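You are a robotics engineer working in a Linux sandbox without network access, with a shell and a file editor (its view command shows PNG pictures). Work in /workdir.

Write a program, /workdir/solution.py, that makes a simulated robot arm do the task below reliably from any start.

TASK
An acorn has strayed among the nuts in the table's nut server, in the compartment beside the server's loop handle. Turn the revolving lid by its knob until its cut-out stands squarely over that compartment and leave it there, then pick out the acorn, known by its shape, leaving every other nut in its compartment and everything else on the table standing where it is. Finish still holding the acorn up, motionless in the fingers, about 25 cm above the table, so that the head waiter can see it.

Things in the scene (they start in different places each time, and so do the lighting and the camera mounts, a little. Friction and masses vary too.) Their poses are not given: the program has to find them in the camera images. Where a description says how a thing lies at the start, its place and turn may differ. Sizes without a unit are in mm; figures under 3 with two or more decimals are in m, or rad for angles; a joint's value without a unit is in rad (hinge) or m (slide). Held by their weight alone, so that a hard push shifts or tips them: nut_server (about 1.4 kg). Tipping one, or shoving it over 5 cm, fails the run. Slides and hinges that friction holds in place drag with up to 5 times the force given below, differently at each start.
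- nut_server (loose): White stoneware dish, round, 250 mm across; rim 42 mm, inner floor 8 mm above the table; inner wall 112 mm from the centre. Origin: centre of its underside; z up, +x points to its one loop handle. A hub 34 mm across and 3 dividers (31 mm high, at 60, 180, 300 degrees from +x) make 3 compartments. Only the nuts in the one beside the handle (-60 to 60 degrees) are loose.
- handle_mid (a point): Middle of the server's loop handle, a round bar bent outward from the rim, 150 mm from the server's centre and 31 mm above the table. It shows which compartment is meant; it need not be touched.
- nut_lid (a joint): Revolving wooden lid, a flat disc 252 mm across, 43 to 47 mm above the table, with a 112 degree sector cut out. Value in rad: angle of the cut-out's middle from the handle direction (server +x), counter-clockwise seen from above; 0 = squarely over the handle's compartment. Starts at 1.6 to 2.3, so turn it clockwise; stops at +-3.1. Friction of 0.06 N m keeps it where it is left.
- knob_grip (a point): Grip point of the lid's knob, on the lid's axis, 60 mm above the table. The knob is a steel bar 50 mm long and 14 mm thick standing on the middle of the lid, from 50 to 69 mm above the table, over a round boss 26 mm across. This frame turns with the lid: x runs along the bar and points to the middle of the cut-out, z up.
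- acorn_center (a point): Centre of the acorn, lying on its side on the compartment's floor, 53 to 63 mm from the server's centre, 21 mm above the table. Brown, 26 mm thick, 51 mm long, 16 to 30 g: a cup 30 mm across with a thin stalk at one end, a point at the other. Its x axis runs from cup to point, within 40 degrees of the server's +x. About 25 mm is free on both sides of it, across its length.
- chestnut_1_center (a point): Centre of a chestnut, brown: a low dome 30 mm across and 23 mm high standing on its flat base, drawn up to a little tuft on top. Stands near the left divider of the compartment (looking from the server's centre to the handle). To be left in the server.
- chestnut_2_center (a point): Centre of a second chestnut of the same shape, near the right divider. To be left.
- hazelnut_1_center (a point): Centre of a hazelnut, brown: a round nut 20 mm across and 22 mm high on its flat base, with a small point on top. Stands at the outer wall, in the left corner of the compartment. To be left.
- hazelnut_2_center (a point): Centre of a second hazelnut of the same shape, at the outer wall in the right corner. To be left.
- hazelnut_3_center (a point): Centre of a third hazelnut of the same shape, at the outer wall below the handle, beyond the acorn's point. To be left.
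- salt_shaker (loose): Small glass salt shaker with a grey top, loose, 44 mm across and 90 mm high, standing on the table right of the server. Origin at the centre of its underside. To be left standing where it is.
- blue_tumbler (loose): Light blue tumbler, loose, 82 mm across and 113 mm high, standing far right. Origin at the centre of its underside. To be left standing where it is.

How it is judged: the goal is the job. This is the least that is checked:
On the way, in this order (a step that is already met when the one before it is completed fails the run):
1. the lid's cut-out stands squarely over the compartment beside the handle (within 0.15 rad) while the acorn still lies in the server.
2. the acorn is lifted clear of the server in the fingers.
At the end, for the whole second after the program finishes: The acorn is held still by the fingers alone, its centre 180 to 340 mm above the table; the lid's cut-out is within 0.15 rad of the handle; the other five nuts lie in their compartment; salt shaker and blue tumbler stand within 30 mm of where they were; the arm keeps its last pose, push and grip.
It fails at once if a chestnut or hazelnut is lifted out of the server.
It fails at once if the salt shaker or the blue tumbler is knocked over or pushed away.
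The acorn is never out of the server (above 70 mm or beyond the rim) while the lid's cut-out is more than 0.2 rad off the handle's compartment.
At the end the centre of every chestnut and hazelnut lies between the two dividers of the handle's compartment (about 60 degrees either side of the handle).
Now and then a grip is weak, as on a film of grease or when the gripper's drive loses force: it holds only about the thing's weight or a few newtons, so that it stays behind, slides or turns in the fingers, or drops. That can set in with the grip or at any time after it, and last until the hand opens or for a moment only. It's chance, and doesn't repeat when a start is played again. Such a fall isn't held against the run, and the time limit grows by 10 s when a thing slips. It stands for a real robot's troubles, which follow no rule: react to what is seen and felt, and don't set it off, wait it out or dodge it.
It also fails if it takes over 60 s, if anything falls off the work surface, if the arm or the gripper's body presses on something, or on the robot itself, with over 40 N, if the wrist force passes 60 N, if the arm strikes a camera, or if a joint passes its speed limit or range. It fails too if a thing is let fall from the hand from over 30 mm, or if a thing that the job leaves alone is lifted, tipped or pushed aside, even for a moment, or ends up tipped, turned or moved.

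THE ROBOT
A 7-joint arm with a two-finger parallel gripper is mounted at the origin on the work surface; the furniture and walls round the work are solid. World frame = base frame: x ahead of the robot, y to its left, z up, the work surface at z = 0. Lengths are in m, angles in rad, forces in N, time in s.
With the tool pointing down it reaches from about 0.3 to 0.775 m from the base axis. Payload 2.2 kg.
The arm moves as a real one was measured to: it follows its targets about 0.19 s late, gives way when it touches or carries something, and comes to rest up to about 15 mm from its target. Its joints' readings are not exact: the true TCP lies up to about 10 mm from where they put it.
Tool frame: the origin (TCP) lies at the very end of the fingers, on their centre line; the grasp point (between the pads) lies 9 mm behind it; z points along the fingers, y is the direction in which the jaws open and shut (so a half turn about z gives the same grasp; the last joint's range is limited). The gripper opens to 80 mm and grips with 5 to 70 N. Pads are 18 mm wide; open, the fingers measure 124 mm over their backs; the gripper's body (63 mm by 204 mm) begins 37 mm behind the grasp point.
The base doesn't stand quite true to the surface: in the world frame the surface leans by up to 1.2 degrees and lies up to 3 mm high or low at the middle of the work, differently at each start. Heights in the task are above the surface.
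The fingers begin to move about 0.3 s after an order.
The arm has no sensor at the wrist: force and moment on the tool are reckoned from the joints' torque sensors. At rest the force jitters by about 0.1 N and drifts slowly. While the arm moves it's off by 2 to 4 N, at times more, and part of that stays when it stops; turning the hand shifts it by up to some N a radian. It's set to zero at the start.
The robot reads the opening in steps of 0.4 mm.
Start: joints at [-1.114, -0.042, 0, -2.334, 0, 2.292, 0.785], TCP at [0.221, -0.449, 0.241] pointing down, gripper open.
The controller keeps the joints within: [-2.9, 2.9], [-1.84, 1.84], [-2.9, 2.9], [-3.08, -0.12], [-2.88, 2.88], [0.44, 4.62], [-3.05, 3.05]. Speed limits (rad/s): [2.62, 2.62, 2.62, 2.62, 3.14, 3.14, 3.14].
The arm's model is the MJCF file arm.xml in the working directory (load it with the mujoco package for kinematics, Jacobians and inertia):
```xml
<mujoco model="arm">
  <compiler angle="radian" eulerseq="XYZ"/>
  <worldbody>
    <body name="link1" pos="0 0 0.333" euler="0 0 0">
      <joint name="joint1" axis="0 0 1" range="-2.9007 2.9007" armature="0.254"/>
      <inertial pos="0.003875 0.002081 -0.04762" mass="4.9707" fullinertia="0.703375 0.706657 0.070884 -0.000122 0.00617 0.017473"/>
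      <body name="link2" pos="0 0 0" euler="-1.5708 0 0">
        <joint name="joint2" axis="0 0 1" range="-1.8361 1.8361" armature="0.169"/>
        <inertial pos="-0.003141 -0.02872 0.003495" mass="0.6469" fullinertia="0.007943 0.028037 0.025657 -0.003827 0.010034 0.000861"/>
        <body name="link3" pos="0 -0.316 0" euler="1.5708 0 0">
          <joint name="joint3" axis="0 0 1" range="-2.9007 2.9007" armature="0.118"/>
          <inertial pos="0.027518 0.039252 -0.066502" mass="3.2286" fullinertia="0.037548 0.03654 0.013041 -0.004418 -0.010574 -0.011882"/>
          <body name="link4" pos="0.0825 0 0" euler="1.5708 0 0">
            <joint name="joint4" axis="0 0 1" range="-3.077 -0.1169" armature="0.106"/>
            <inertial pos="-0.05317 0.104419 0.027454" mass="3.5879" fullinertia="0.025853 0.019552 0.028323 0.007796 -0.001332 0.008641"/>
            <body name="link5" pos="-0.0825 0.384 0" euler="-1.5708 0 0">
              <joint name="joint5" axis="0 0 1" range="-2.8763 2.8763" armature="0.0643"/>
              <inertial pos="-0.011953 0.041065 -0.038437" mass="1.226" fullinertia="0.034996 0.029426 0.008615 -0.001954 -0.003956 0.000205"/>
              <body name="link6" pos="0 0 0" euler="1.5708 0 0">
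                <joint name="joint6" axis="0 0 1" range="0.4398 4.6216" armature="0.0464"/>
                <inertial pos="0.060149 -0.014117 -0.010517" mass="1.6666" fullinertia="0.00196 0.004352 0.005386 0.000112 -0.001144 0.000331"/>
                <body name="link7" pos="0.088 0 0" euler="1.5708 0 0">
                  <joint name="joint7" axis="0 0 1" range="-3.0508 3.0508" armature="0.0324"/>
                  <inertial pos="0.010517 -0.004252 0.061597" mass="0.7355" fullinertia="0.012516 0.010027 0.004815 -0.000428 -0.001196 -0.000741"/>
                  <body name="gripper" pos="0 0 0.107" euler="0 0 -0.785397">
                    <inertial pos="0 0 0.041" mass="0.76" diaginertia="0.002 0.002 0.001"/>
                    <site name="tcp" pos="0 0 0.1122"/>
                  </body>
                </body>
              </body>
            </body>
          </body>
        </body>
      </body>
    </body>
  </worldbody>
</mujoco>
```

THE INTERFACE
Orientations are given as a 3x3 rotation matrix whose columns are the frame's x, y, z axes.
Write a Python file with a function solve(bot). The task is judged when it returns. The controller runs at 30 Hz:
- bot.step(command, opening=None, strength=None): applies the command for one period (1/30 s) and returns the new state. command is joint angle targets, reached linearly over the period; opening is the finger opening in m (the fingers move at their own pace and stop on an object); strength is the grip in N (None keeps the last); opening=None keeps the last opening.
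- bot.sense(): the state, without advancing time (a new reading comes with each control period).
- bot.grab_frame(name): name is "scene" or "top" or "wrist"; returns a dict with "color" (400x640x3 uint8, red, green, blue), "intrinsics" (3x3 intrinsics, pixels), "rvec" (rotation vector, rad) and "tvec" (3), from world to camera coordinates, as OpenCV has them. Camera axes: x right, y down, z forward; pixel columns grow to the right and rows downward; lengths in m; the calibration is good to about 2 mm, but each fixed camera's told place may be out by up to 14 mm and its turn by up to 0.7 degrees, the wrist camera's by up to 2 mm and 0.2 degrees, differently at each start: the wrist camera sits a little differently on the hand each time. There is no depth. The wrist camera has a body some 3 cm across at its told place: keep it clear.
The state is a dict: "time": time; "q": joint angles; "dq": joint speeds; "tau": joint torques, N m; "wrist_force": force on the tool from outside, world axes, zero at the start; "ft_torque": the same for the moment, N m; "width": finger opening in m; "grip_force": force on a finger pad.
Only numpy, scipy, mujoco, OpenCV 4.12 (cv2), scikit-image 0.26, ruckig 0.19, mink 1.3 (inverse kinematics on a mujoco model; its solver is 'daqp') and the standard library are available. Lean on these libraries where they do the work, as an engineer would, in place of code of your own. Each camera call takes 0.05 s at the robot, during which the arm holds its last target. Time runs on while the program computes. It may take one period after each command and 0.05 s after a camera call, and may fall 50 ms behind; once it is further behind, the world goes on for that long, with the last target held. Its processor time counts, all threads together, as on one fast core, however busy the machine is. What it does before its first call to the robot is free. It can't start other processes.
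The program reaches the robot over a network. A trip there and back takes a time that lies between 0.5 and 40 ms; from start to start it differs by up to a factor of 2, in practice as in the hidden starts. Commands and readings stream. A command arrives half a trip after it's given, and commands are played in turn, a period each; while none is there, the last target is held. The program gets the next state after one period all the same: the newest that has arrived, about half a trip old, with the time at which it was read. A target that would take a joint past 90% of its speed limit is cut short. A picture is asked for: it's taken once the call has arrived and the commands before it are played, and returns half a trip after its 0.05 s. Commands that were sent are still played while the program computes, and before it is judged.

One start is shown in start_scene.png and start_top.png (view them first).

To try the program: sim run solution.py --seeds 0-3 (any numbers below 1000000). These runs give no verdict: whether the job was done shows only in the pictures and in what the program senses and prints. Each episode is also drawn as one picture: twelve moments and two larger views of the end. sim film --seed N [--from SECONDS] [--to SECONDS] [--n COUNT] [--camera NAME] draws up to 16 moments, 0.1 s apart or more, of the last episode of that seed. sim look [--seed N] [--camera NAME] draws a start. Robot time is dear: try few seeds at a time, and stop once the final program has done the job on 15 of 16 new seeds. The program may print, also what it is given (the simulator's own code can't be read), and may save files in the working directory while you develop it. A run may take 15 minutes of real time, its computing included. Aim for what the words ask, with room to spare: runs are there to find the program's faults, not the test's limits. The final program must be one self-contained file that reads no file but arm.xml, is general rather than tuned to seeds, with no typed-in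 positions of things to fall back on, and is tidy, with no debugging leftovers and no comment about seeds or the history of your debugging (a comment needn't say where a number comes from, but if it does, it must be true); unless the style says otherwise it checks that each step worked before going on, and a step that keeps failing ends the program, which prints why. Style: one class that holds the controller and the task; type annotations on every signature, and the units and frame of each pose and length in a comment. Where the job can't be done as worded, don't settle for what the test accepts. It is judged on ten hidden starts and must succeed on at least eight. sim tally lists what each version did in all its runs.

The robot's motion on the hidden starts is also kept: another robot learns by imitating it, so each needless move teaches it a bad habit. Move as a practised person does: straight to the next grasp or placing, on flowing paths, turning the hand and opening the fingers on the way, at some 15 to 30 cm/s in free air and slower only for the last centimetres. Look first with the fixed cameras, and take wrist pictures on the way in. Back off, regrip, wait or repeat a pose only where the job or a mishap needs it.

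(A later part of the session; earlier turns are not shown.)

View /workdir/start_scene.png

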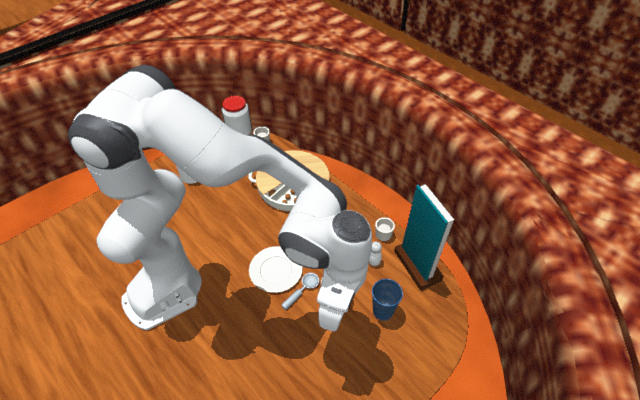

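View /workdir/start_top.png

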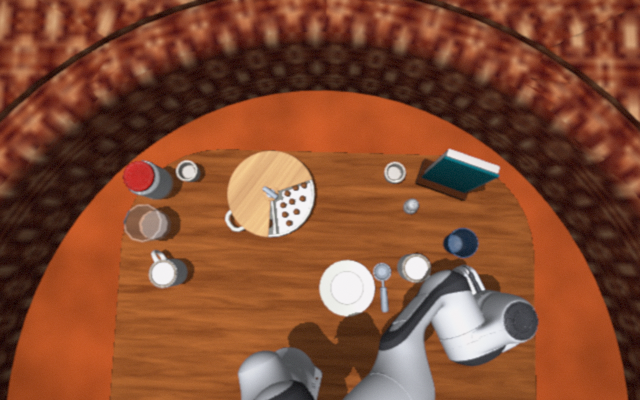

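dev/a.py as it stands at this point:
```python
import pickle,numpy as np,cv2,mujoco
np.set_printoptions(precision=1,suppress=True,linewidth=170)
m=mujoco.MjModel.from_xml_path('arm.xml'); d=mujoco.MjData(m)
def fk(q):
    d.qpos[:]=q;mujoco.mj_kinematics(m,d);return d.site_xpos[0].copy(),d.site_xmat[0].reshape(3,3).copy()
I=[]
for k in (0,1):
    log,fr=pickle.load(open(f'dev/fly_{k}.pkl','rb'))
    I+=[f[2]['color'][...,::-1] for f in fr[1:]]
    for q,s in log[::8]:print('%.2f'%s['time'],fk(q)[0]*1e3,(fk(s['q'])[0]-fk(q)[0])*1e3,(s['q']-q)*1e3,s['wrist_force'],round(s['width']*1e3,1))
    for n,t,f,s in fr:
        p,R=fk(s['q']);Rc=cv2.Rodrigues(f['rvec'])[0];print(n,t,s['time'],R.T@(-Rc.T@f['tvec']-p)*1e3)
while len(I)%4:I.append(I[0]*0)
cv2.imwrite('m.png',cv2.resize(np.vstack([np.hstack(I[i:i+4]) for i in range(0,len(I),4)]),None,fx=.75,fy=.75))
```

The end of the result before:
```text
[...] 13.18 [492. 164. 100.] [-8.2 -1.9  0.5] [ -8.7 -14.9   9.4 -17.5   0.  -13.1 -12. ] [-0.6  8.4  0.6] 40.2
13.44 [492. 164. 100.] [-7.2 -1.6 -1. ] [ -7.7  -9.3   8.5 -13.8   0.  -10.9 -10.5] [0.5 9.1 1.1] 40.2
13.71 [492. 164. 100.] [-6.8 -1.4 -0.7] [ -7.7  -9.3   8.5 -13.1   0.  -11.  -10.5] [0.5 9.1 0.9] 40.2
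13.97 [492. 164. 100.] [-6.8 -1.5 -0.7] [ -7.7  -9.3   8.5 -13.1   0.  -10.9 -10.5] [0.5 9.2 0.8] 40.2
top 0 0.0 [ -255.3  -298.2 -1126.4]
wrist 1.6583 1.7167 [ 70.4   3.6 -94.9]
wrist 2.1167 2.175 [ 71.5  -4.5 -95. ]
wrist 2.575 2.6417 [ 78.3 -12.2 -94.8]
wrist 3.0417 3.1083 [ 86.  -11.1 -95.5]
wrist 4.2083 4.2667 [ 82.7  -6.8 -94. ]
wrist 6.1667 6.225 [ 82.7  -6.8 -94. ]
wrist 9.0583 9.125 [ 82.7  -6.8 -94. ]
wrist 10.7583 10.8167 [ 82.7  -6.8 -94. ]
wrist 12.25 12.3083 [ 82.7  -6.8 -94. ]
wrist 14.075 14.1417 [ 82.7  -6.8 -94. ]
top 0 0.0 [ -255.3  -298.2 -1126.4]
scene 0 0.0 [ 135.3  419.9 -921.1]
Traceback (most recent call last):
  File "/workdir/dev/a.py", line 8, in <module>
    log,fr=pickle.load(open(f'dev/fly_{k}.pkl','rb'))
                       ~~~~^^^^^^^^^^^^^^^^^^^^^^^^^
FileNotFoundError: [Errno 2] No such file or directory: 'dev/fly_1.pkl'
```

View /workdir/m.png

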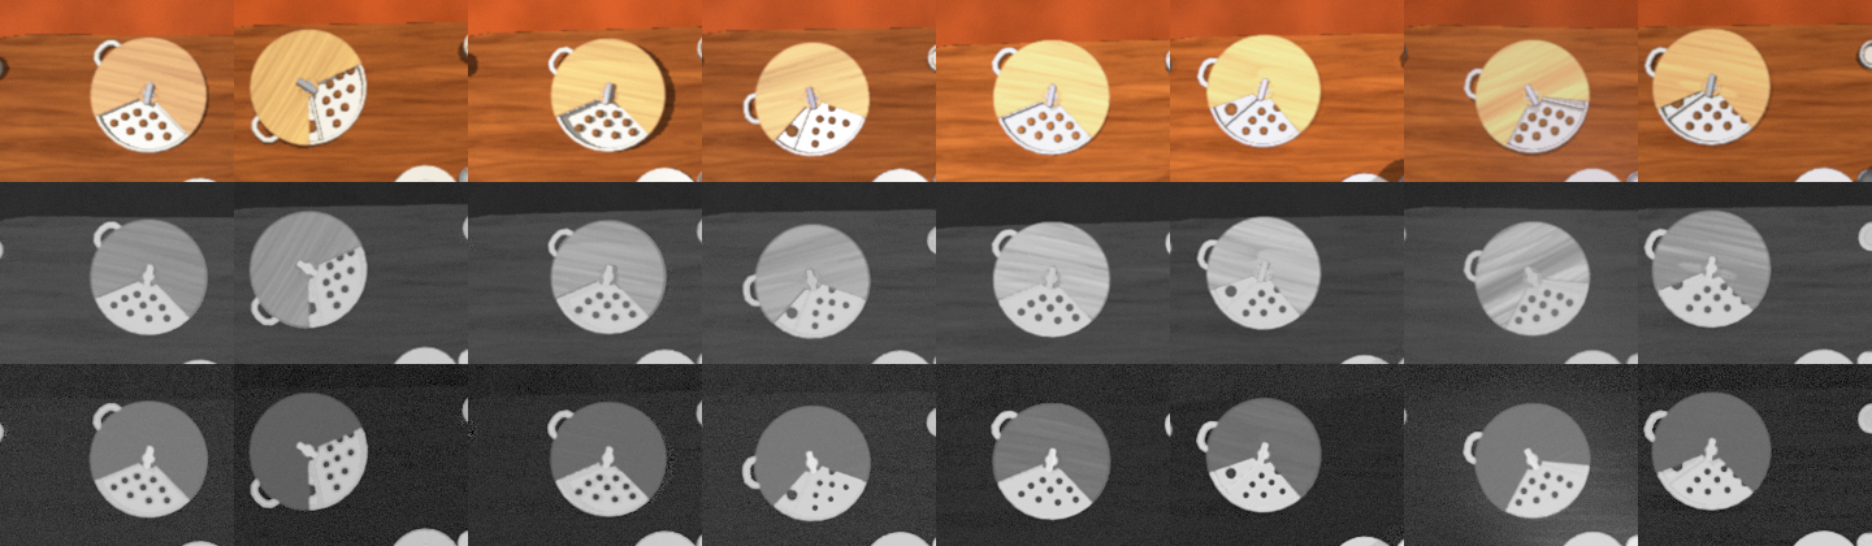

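```bash
cd /workdir; sed -i 's/for k in (0,1)/for k in (0,)/' dev/a.py; python dev/a.py >/dev/null; ls dev
```

View /workdir/m.png

```text
a.py
fly.py
fly_0.pkl
probe.py
probe_0.pkl
probe_1.pkl
```

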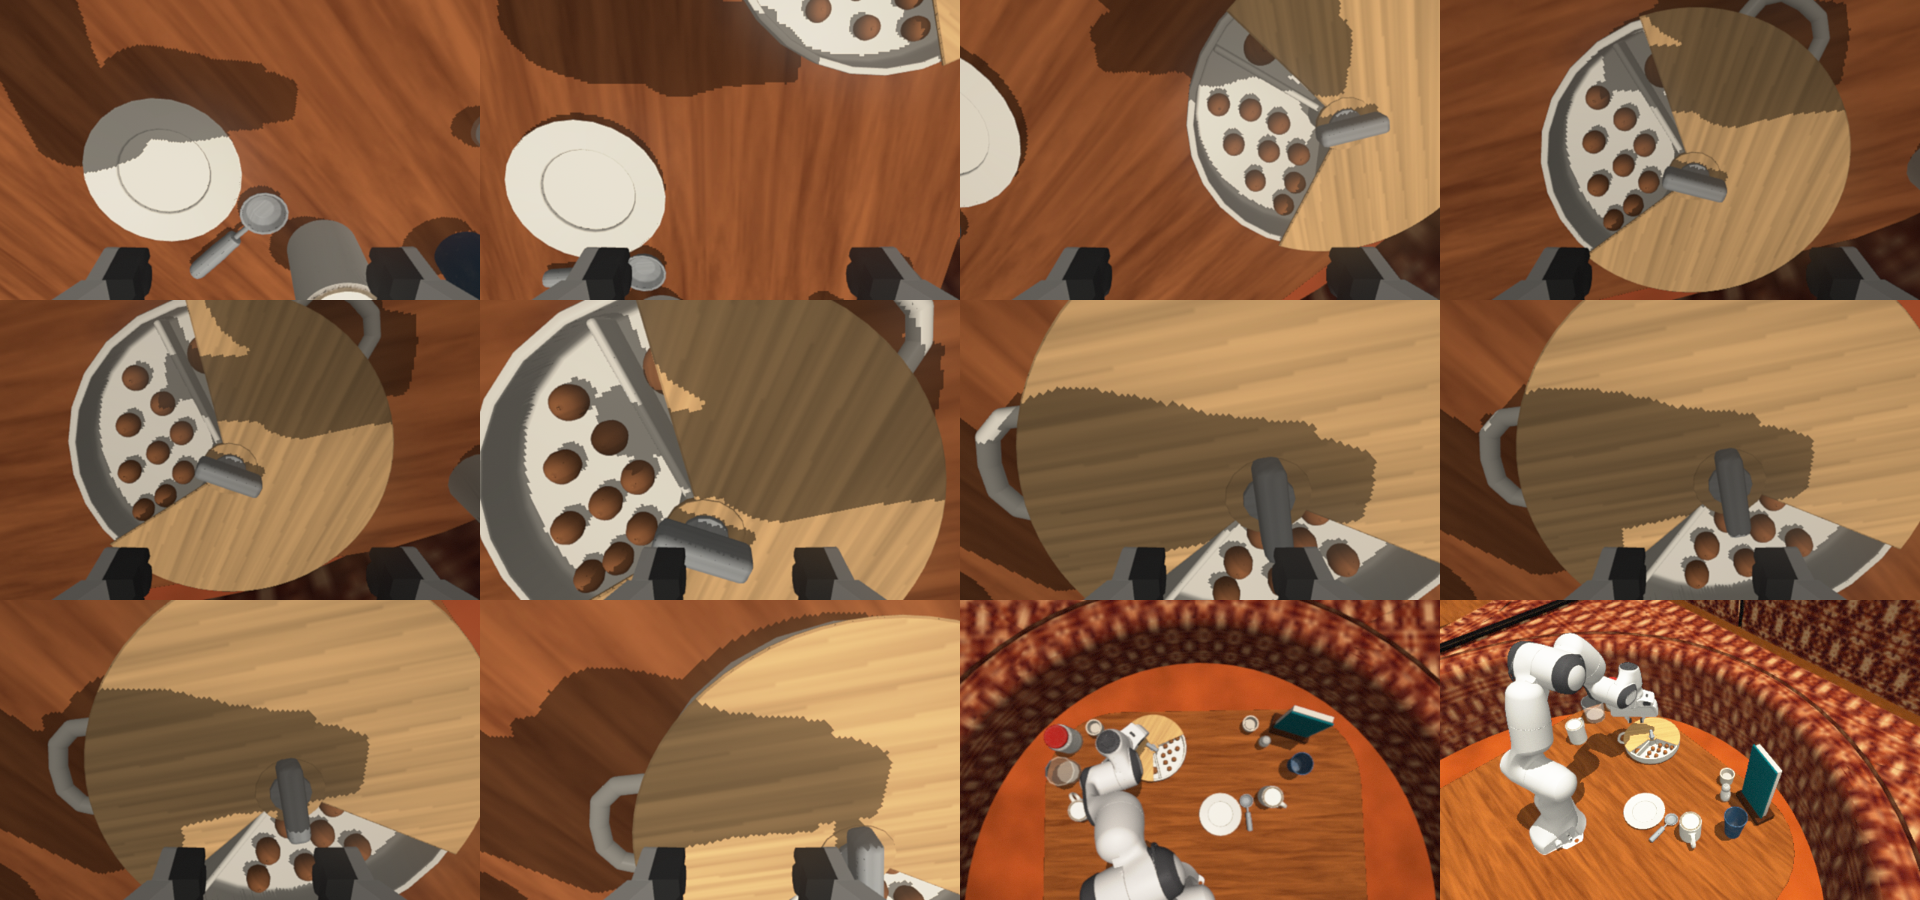

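```bash
cd /workdir; cat > dev/plant.py <<'E'
import pickle,numpy as np,mujoco
from scipy.optimize import least_squares
from multiprocessing import Pool
np.set_printoptions(precision=3,suppress=True,linewidth=170)
H=1/240
class Plant:
    def __init__(s,p,q):
        s.m=m=mujoco.MjModel.from_xml_path('arm.xml');m.opt.timestep=H;m.opt.gravity[:]=0;m.opt.integrator=3;m.opt.noslip_iterations=3
        s.d=mujoco.MjData(m);s.d.qpos[:]=q;s.kq=p[:7];m.dof_damping[:]=p[7:14];m.dof_frictionloss[:]=p[14:21]
        s.kx=np.repeat(p[21:23],3);s.dx=np.repeat(p[23:25],3);s.tf=p[25];s.w=p[27]-5;s.f=q.copy();s.J=np.zeros((6,7))
    def step(s,c):
        m,d,J=s.m,s.d,s.J;mujoco.mj_step1(m,d);mujoco.mj_jacSite(m,d,J[:3],J[3:],0)
        s.f+=(c-s.f)*(1-np.exp(-H/s.tf));e=s.f-d.qpos
        d.qfrc_applied[:]=s.kq*e+J.T@(s.kx*(J@e)-s.dx*(J@d.qvel))+J[2]*s.w;mujoco.mj_step2(m,d)
def res(x):
    p=np.exp(x);P=Plant(p,Q[0]);t=np.arange(0,T[-1]+H,H);U=np.array([np.interp(t-p[26]+.04,TC,CC[:,j]) for j in range(7)]).T;o=[]
    for u in U:o.append(P.d.qpos.copy());P.step(u)
    o=np.array(o);o=np.array([np.interp(T,t,o[:,j]) for j in range(7)]).T
    return np.r_[((o-Q)*1e3).ravel(),(x-x0)*4]
if __name__=='__main__':
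    log,_=pickle.load(open('dev/fly_0.pkl','rb'))
    T=np.array([s['time'] for _,s in log]);Q=np.array([s['q'] for _,s in log]);C=np.array([c for c,_ in log])
    TC=np.c_[T-.0325,T].ravel();TC=np.maximum.accumulate(TC);CC=np.stack([np.r_[C[:1],C[:-1]],C],1).reshape(-1,7)
    x0=np.log([40,30,50,25,35,25,10,4,6,5,5,3,2,1,1,1,1,1,.5,.5,.3,400,15,37,1,.05,.05,5])
    with Pool(4) as pool:
        def jac(x):
            r=pool.map(res,[x]+[x+.02*e for e in np.eye(len(x))]);return (np.array(r[1:])-r[0]).T/.02
        r=least_squares(res,x0,jac,max_nfev=25)
    p=np.exp(r.x);print(p[:21].reshape(3,7),p[21:],r.fun[:-28].reshape(-1,7).std(0));np.save('dev/plant.npy',p)
E
OMP_NUM_THREADS=1 python dev/plant.py
```

```bash
cd /workdir; python -c "
import cv2,numpy as np,pickle
log,fr=pickle.load(open('dev/fly_0.pkl','rb'))
i=fr[5][2]['color'].astype(float)
for y,x in [(100,420),(300,400),(100,600),(30,520),(200,140),(50,230),(200,110),(170,170),(350,190),(20,495)]:
  c=i[y,x];print(c,c[1]/c[0],c[2]/c[1],c[2]/c[0])
cv2.imwrite('m.png',cv2.resize(np.vstack([fr[5][2]['color'],fr[7][2]['color'][280:]])[...,::-1],None,fx=2.5,fy=2.5))
print([ (round(s['time'],2),round(s['width']*1e3,1)) for _,s in log[118:145]])
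"
```

View /workdir/m.png

```text
[[80.977 57.581 26.329 36.122 55.24  29.477 11.229]
 [ 8.827  9.947  2.385  6.048  3.24   2.061  1.087]
 [ 1.213  1.312  0.754  0.893  0.28   0.952  0.4  ]] [298.191  21.443  21.533   2.607   0.043   0.089   2.267] [0.78  1.142 0.78  1.494 0.179 1.154 0.765]
```

```text
[102.  79.  51.] 0.7745098039215687 0.6455696202531646 0.5
[187. 146.  97.] 0.7807486631016043 0.6643835616438356 0.5187165775401069
[107.  58.  31.] 0.5420560747663551 0.5344827586206896 0.2897196261682243
[73. 43. 24.] 0.589041095890411 0.5581395348837209 0.3287671232876712
[194. 186. 170.] 0.9587628865979382 0.9139784946236559 0.8762886597938144
[87. 82. 73.] 0.9425287356321839 0.8902439024390244 0.8390804597701149
[72. 69. 64.] 0.9583333333333334 0.927536231884058 0.8888888888888888
[115.  73.  46.] 0.6347826086956522 0.6301369863013698 0.4
[23. 23. 22.] 1.0 0.9565217391304348 0.9565217391304348
[96. 91. 82.] 0.9479166666666666 0.9010989010989011 0.8541666666666666
[(4.33, 80.3), (4.37, 80.3), (4.4, 80.3), (4.43, 80.3), (4.47, 80.3), (4.5, 80.3), (4.53, 80.3), (4.57, 80.3), (4.6, 79.9), (4.63, 77.6), (4.67, 74.9), (4.7, 72.1), (4.73, 69.0), (4.77, 65.5), (4.8, 62.4), (4.83, 58.9), (4.87, 55.8), (4.9, 52.3), (4.93, 49.1), (4.97, 45.6), (5.0, 42.9), (5.03, 41.3), (5.07, 40.6), (5.1, 40.2), (5.13, 40.2), (5.17, 40.2), (5.2, 40.2)]
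```

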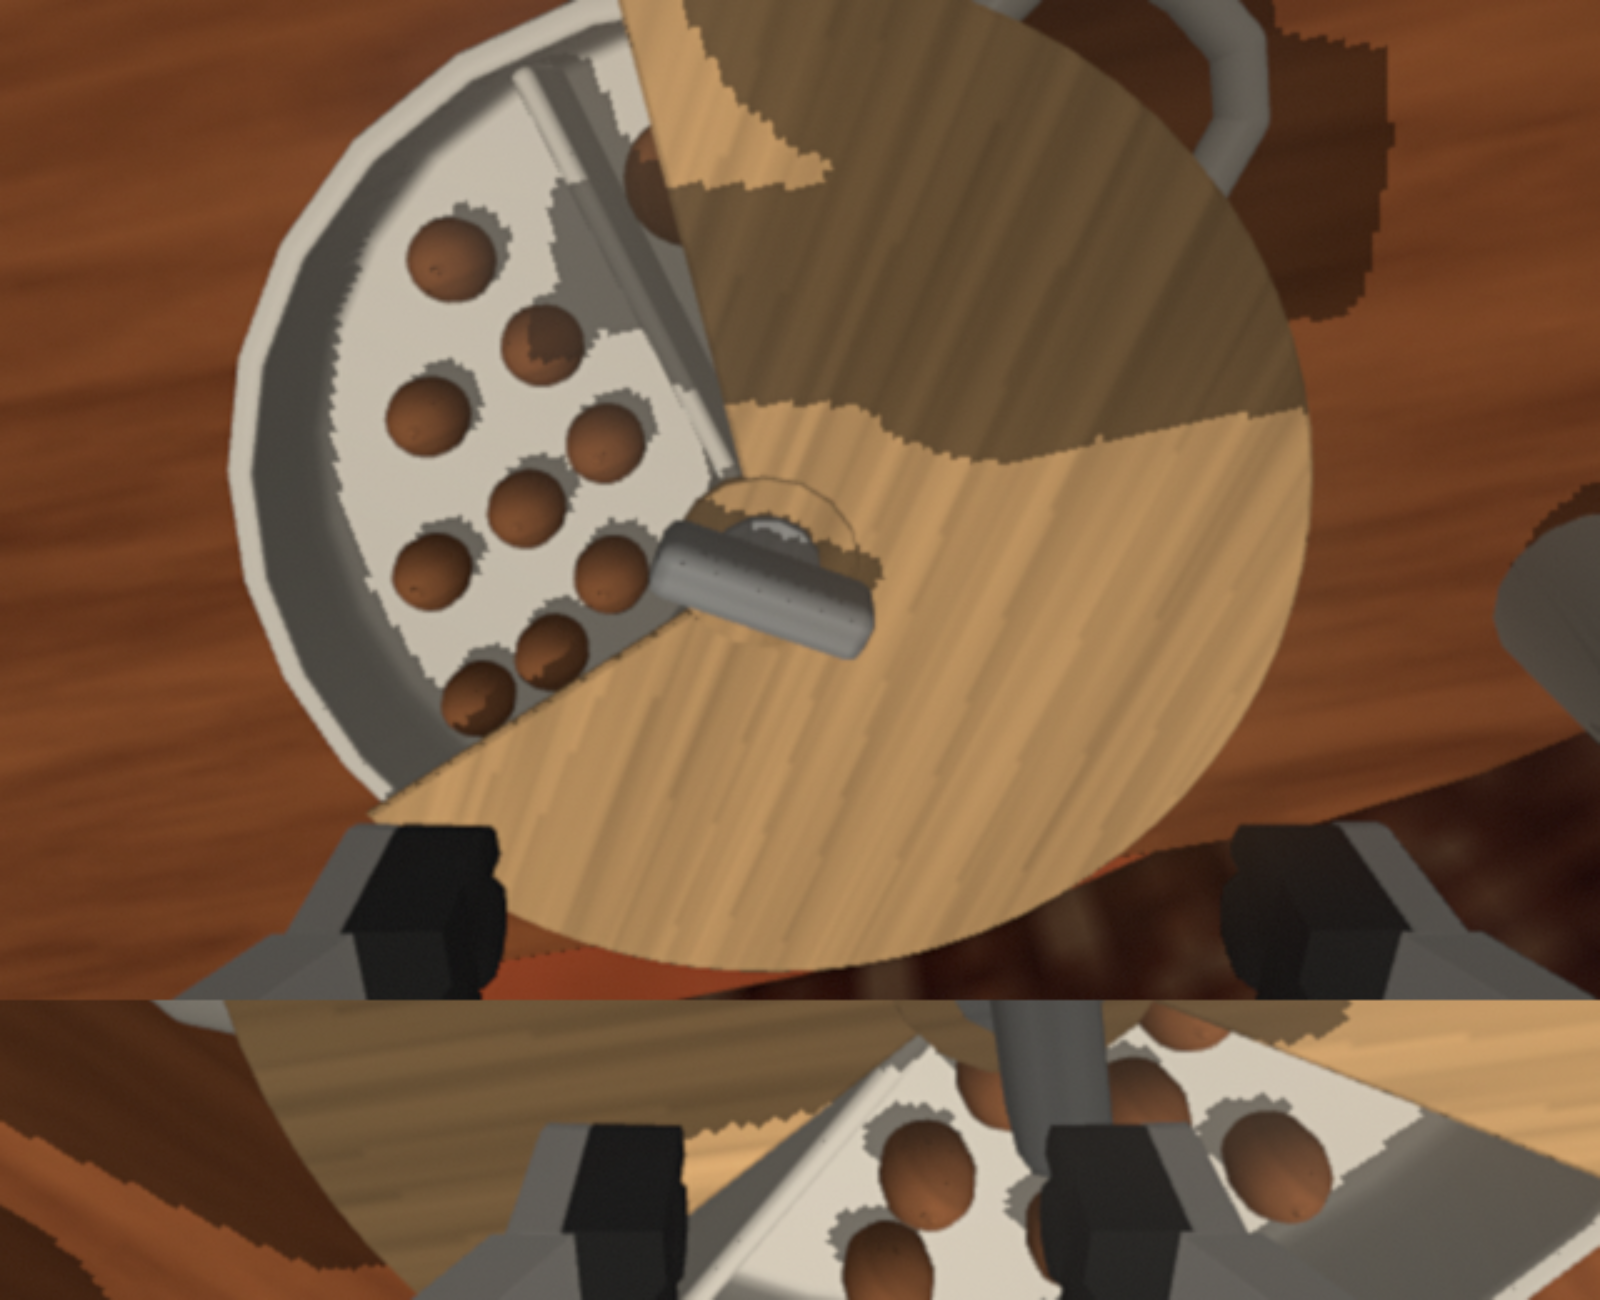

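```bash
cd /workdir; mkdir -p dev/w; for s in $(seq 0 19); do f=$(sim look --seed $s --camera wrist | cut -d' ' -f2); cp $f dev/w/$s.png; done
cat > dev/fing.py <<'E'
import cv2,numpy as np
np.set_printoptions(precision=2,suppress=True)
K=np.array([[420.435,0,321.5927],[0,420.435,193.3852],[0,0,1]]);c=np.array([.0827,-.0068,-.094]);R=np.array([[-.0004,-.9264,-.3766],[1,-.0007,.0006],[-.0008,-.3766,.9264]])
def back(u,v,x=.009):
    d=R@np.linalg.solve(K,[u,v,1]);return (c+d*(x-c[0])/d[0])*1e3
for p in [(159,329.5),(136.5,372),(197,330),(535,329),(563.5,371.5),(495,329.5),(141,329.5),(108,374),(70,399),(202,365)]:print(p,back(*p))
def proj(P):
    p=(P-c)@R@K.T;return p[...,:2]/p[...,2:]
A=[];M=[]
for s in range(20):
    I=cv2.imread(f'dev/w/{s}.png');L=cv2.GaussianBlur(np.log(I.astype('f4')+10),(0,0),.8);rays=[];out=[]
    for sg in(-1,1):
        corner=np.array([.009,sg*(.04017+.0112),0]);sh=np.arange(-14,14.1,.25);S=0
        for end,n in ((corner+[0,-sg*.009,0],(0,-1.2)),(corner+[0,0,-.014],(sg*1.2,0))):
            p=proj(np.linspace(corner,end,12)[1:]);t=0
            for q in p:
                U,V=np.meshgrid((q[0]+sh).astype('f4'),(q[1]+sh).astype('f4'))
                t=t+(cv2.remap(L[...,2],U+n[0],V+n[1],1)-cv2.remap(L[...,2],U-n[0],V-n[1],1))/11
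            S=S+np.sqrt(t.clip(0))
        j,i=np.unravel_index(S.argmax(),S.shape);uv=proj(corner)+[sh[i],sh[j]];out+=[sh[i],sh[j],S.max()]
        d=R@np.linalg.solve(K,[*uv,1]);d/=np.linalg.norm(d);rays.append((np.eye(3)-np.outer(d,d),corner));cv2.circle(I,tuple(np.round(uv).astype(int)),1,(0,255,0),-1)
    o=np.linalg.solve(sum(a for a,_ in rays),sum(a@b for a,b in rays))-c;A.append(o*1e3);print(s,np.array(out),o*1e3);M.append(I[305:,100:])
print(np.mean(A,0),np.std(A,0))
cv2.imwrite('m.png',cv2.resize(np.hstack([np.vstack(M[:10]),np.vstack(M[10:])]),None,fx=1.5,fy=1.5))
E
python dev/fing.py
```

View /workdir/m.png

```text
(159, 329.5) [  9.   -48.9   -6.31]
(136.5, 372) [  9.   -48.91 -20.61]
(197, 330) [  9.   -39.    -6.51]
(535, 329) [ 9.   48.61 -6.24]
(563.5, 371.5) [  9.    48.35 -20.58]
(495, 329.5) [ 9.   38.16 -6.42]
(141, 329.5) [  9.   -53.57  -6.3 ]
(108, 374) [  9.   -55.12 -21.19]
(70, 399) [  9.   -59.95 -28.01]
(202, 365) [  9.   -34.55 -18.51]
0 [ 2.75 -7.    0.96  6.   14.    0.92] [ 0.1  -0.77  1.31]
1 [ 1.75 14.    1.42 -1.5  14.    1.22] [ 4.22 -0.09  0.63]
2 [ 9.75 14.    1.19  2.   14.    0.9 ] [ 5.17 -1.78 -0.51]
3 [ 5.5  14.    1.93  7.25 14.    1.8 ] [ 3.19 -1.7   1.87]
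4 [8.25 8.   1.78 3.25 8.25 1.75] [ 3.08 -1.68 -0.42]
5 [8.5  6.   1.96 6.75 7.25 1.99] [ 2.04 -2.1   0.24]
6 [ 8.   14.    1.44  9.25 14.    1.37] [ 3.29 -2.32  1.75]
7 [ 3.25 14.    1.96  4.   14.    1.89] [ 3.39 -0.97  1.62]
8 [ 3.25 14.    1.89  1.25 14.    1.36] [ 3.96 -0.65  0.94]
9 [ 8.75 14.    1.69  9.25 14.    1.67] [ 3.44 -2.44  1.56]
10 [ 3.75 14.    1.79 -2.75 14.    1.77] [ 4.9  -0.26 -0.19]
11 [11.   14.    1.38  2.75 14.    1.06] [ 5.28 -2.07 -0.64]
12 [ 3.75 13.25  2.    7.5  13.5   1.91] [ 2.63 -1.45  2.29]
13 [ 9.25 14.    1.57  9.75 14.    1.44] [ 3.44 -2.58  1.56]
14 [ 9.75 14.    1.21  5.5  14.    1.02] [ 4.43 -2.18  0.38]
15 [-3.25 14.    1.57  0.5  14.    1.63] [2.78 0.44 2.35]
16 [-3.25 -4.25  1.11  1.75 14.    0.57] [0.14 0.6  1.84]
17 [ 2.25 11.25  2.04  7.25 12.5   1.88] [ 2.01 -1.17  2.43]
18 [ 9.   14.    0.77  3.75 14.    0.8 ] [ 4.64 -1.86  0.13]
19 [ 2.25 14.    1.35 -0.25 14.    1.61] [ 4.06 -0.32  0.82]
[ 3.31 -1.27  1.  ] [1.4  0.94 0.97]
```

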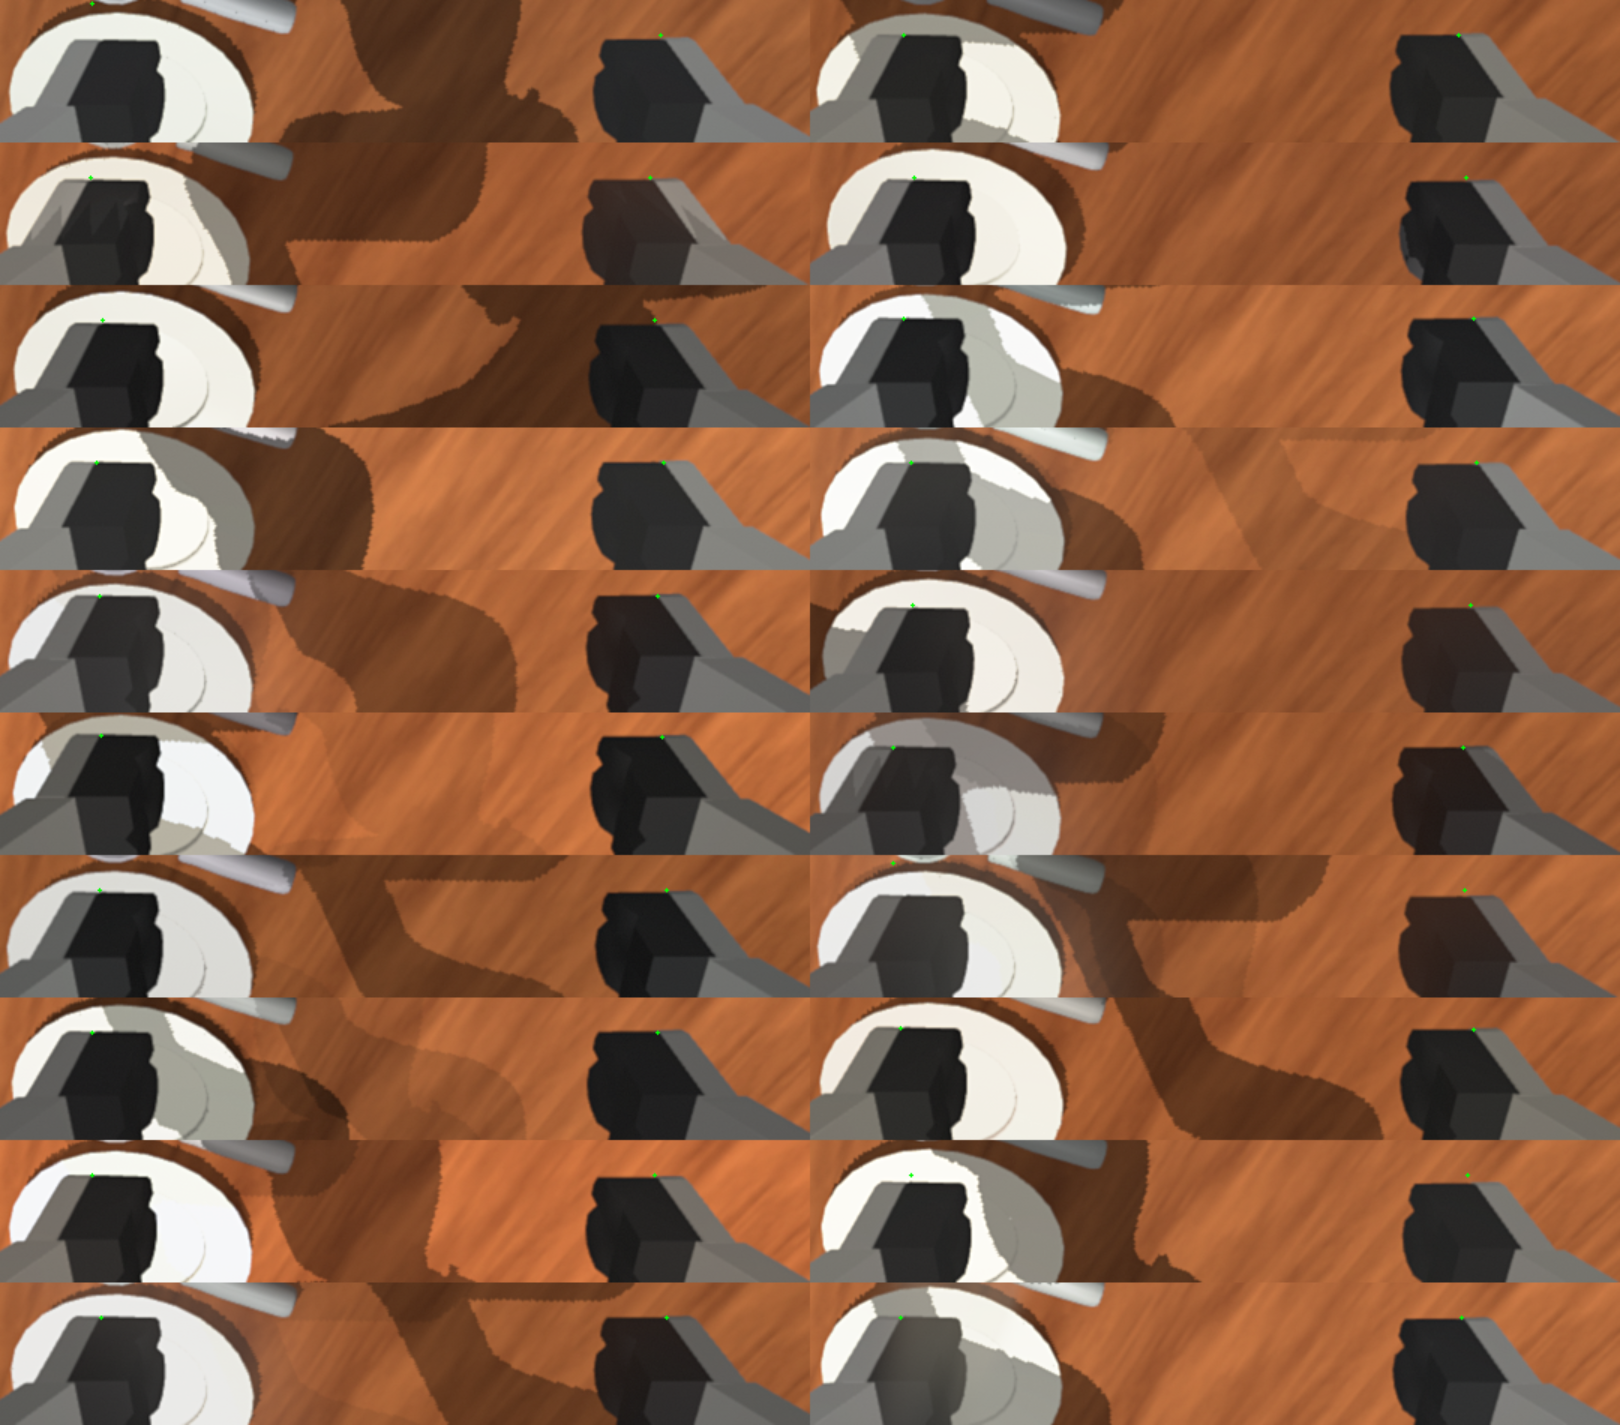

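```bash
cd /workdir; cat > dev/ba.py <<'E'
import pickle,numpy as np,cv2,mujoco,sys
from scipy.optimize import least_squares
from scipy.spatial.transform import Rotation as Rot
from scipy.ndimage import gaussian_filter1d as G
np.set_printoptions(precision=2,suppress=True,linewidth=170)
Rtc=np.array([[-.0004,-.9264,-.3766],[1,-.0007,.0006],[-.0008,-.3766,.9264]])
def proj(f,P,h=np.zeros(8)):
    R=cv2.Rodrigues(f['rvec'])[0];p=(P@R.T+f['tvec']-h[:3]@Rtc)@cv2.Rodrigues(h[3:6])[0];p=p[...,:2]/p[...,2:]
    p=p*(1+h[6]*(p**2).sum(-1,keepdims=True)+h[7]);K=f['intrinsics'];return p*K[0,0]+K[:2,2]
a=np.linspace(1.03,2*np.pi-1.03,90);N=np.c_[np.cos(a),np.sin(a),0*a];P=N*.126;S=np.ones(90)
for s in(-1,1):
    d=np.array([np.cos(.9774),s*np.sin(.9774),0]);P=np.r_[P,np.linspace(.035,.115,20)[:,None]*d];N=np.r_[N,np.tile([np.sin(.9774),-s*np.cos(.9774),0],(20,1))];S=np.r_[S,-np.ones(20)]
def W(x,P):return P@Rot.from_euler('zxy',x[3:6]).as_matrix().T+x[:3]
def meas(f,x,w):
    c=-cv2.Rodrigues(f['rvec'])[0].T@f['tvec'];Q=P.copy();Q[((c-W(x,P))*(W(x,N)-x[:3])).sum(1)>0,2]=-.004
    u=proj(f,W(x,Q));t=proj(f,W(x,Q+np.cross(N,[0,0,1])*1e-3))-u;n=np.c_[t[:,1],-t[:,0]];n/=np.linalg.norm(n,axis=1)[:,None]
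    o=np.arange(-w,w+.1,.5);U=(u[:,None]+n[:,None]*o[:,None]).astype('f4');C=cv2.remap(f['color'].astype('f4')+1,U[...,0],U[...,1],1,borderMode=1)
    r=np.where(S[:,None]>0,-C[...,1]/C[...,0],C[...,2]/C[...,1]);g=G(r,2,axis=1,order=1);k=g.argmax(1)
    ok=(U.min(1)>0).all(1)&(U[...,0].max(1)<639)&(U[...,1].max(1)<320)&(g.max(1)>.012)&(k>5)&(k<len(o)-6);k=k.clip(5,len(o)-6)
    seg=C[np.arange(len(k))[:,None],k[:,None]+np.arange(-5,6)];d=seg[:,0]-seg[:,-1];al=((seg-seg[:,-1:])*d[:,None]).sum(2)/((d*d).sum(1)[:,None]+1e-6)
    e=o[k]+(al.clip(0,1).sum(1)-5.5)*.5
    return Q[ok],(u+n*e[:,None])[ok],n[ok]
if __name__=='__main__':
  log,fr=pickle.load(open('dev/fly_0.pkl','rb'));F=[f[2] for f in fr[3:11]];M=[]
  for f in F:
    x=np.array([.492,.104,.047,4.15,0,0])
    for w in(35,20,10,8):
        Q,u,n=meas(f,x,w);r=least_squares(lambda x:np.r_[((proj(f,W(x,Q))-u)*n).sum(1),x[4:]*50],x,loss='soft_l1',f_scale=.5);x=r.x
    print(x*1e3,len(u),np.median(abs(r.fun)));M.append((Q,u,n))
  for free in([0,1],[0,1,3,4,5],[0,1,3,4,5,6],[0,1,3,4,5,6,7]):
    def res(y):
        h=np.zeros(8);h[free]=y[6:];return np.concatenate([((proj(f,W(y,Q),h)-u)*n).sum(1) for f,(Q,u,n) in list(zip(F,M))[2:]])
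    r=least_squares(res,np.r_[x,np.zeros(len(free))],loss='soft_l1',f_scale=.3);print(r.x*1e3,np.median(abs(r.fun)),r.cost)
E
python dev/ba.py
```

```text
[ 509.93   83.9    44.08 4137.29   -4.06    1.56] 39 0.16304196511789784
[ 506.04   83.5    53.23 4138.83  -39.1     0.66] 55 0.14031013102793732
[  48.3   905.03  -67.34 1203.62    0.      0.  ] 0 4.11040376967861e-08
[ 492.  104.   47. 4150.    0.    0.] 0 0.0
[ 539.83  216.83   50.12 5342.07   -0.      0.  ] 1 2.072326997439567e-07
[ 552.98  169.72  231.54 6299.69    7.74   15.45] 16 0.3996759905998591
[ 526.36  153.38  164.78 3487.36    0.      0.  ] 0 3.3064280854998664e-08
[ 526.21  192.72  153.52 2863.36    0.     -0.  ] 0 9.62888003506455e-08
[  83.21   56.05  108.58 4226.52 -301.08 1513.71 -363.32 -317.18] 0.34927857638973236 2.916902730404876
[ 977.3   264.08  197.13 3124.38   -2.76  410.23  419.21  275.54 -351.16 -532.4   191.66] 0.2430422534725949 1.2115024106605308
[1030.15  271.56  203.43 3116.66  -58.31  505.67  459.83  305.27 -465.16 -503.08  150.41    0.31] 0.3047094298284492 1.0384070860476733
[ 784.29  219.03  194.49 3189.4   -56.58  327.67  255.24  153.11 -313.96 -375.16  201.92    0.51 -301.99] 0.19292025266605606 0.9743260474862818
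```

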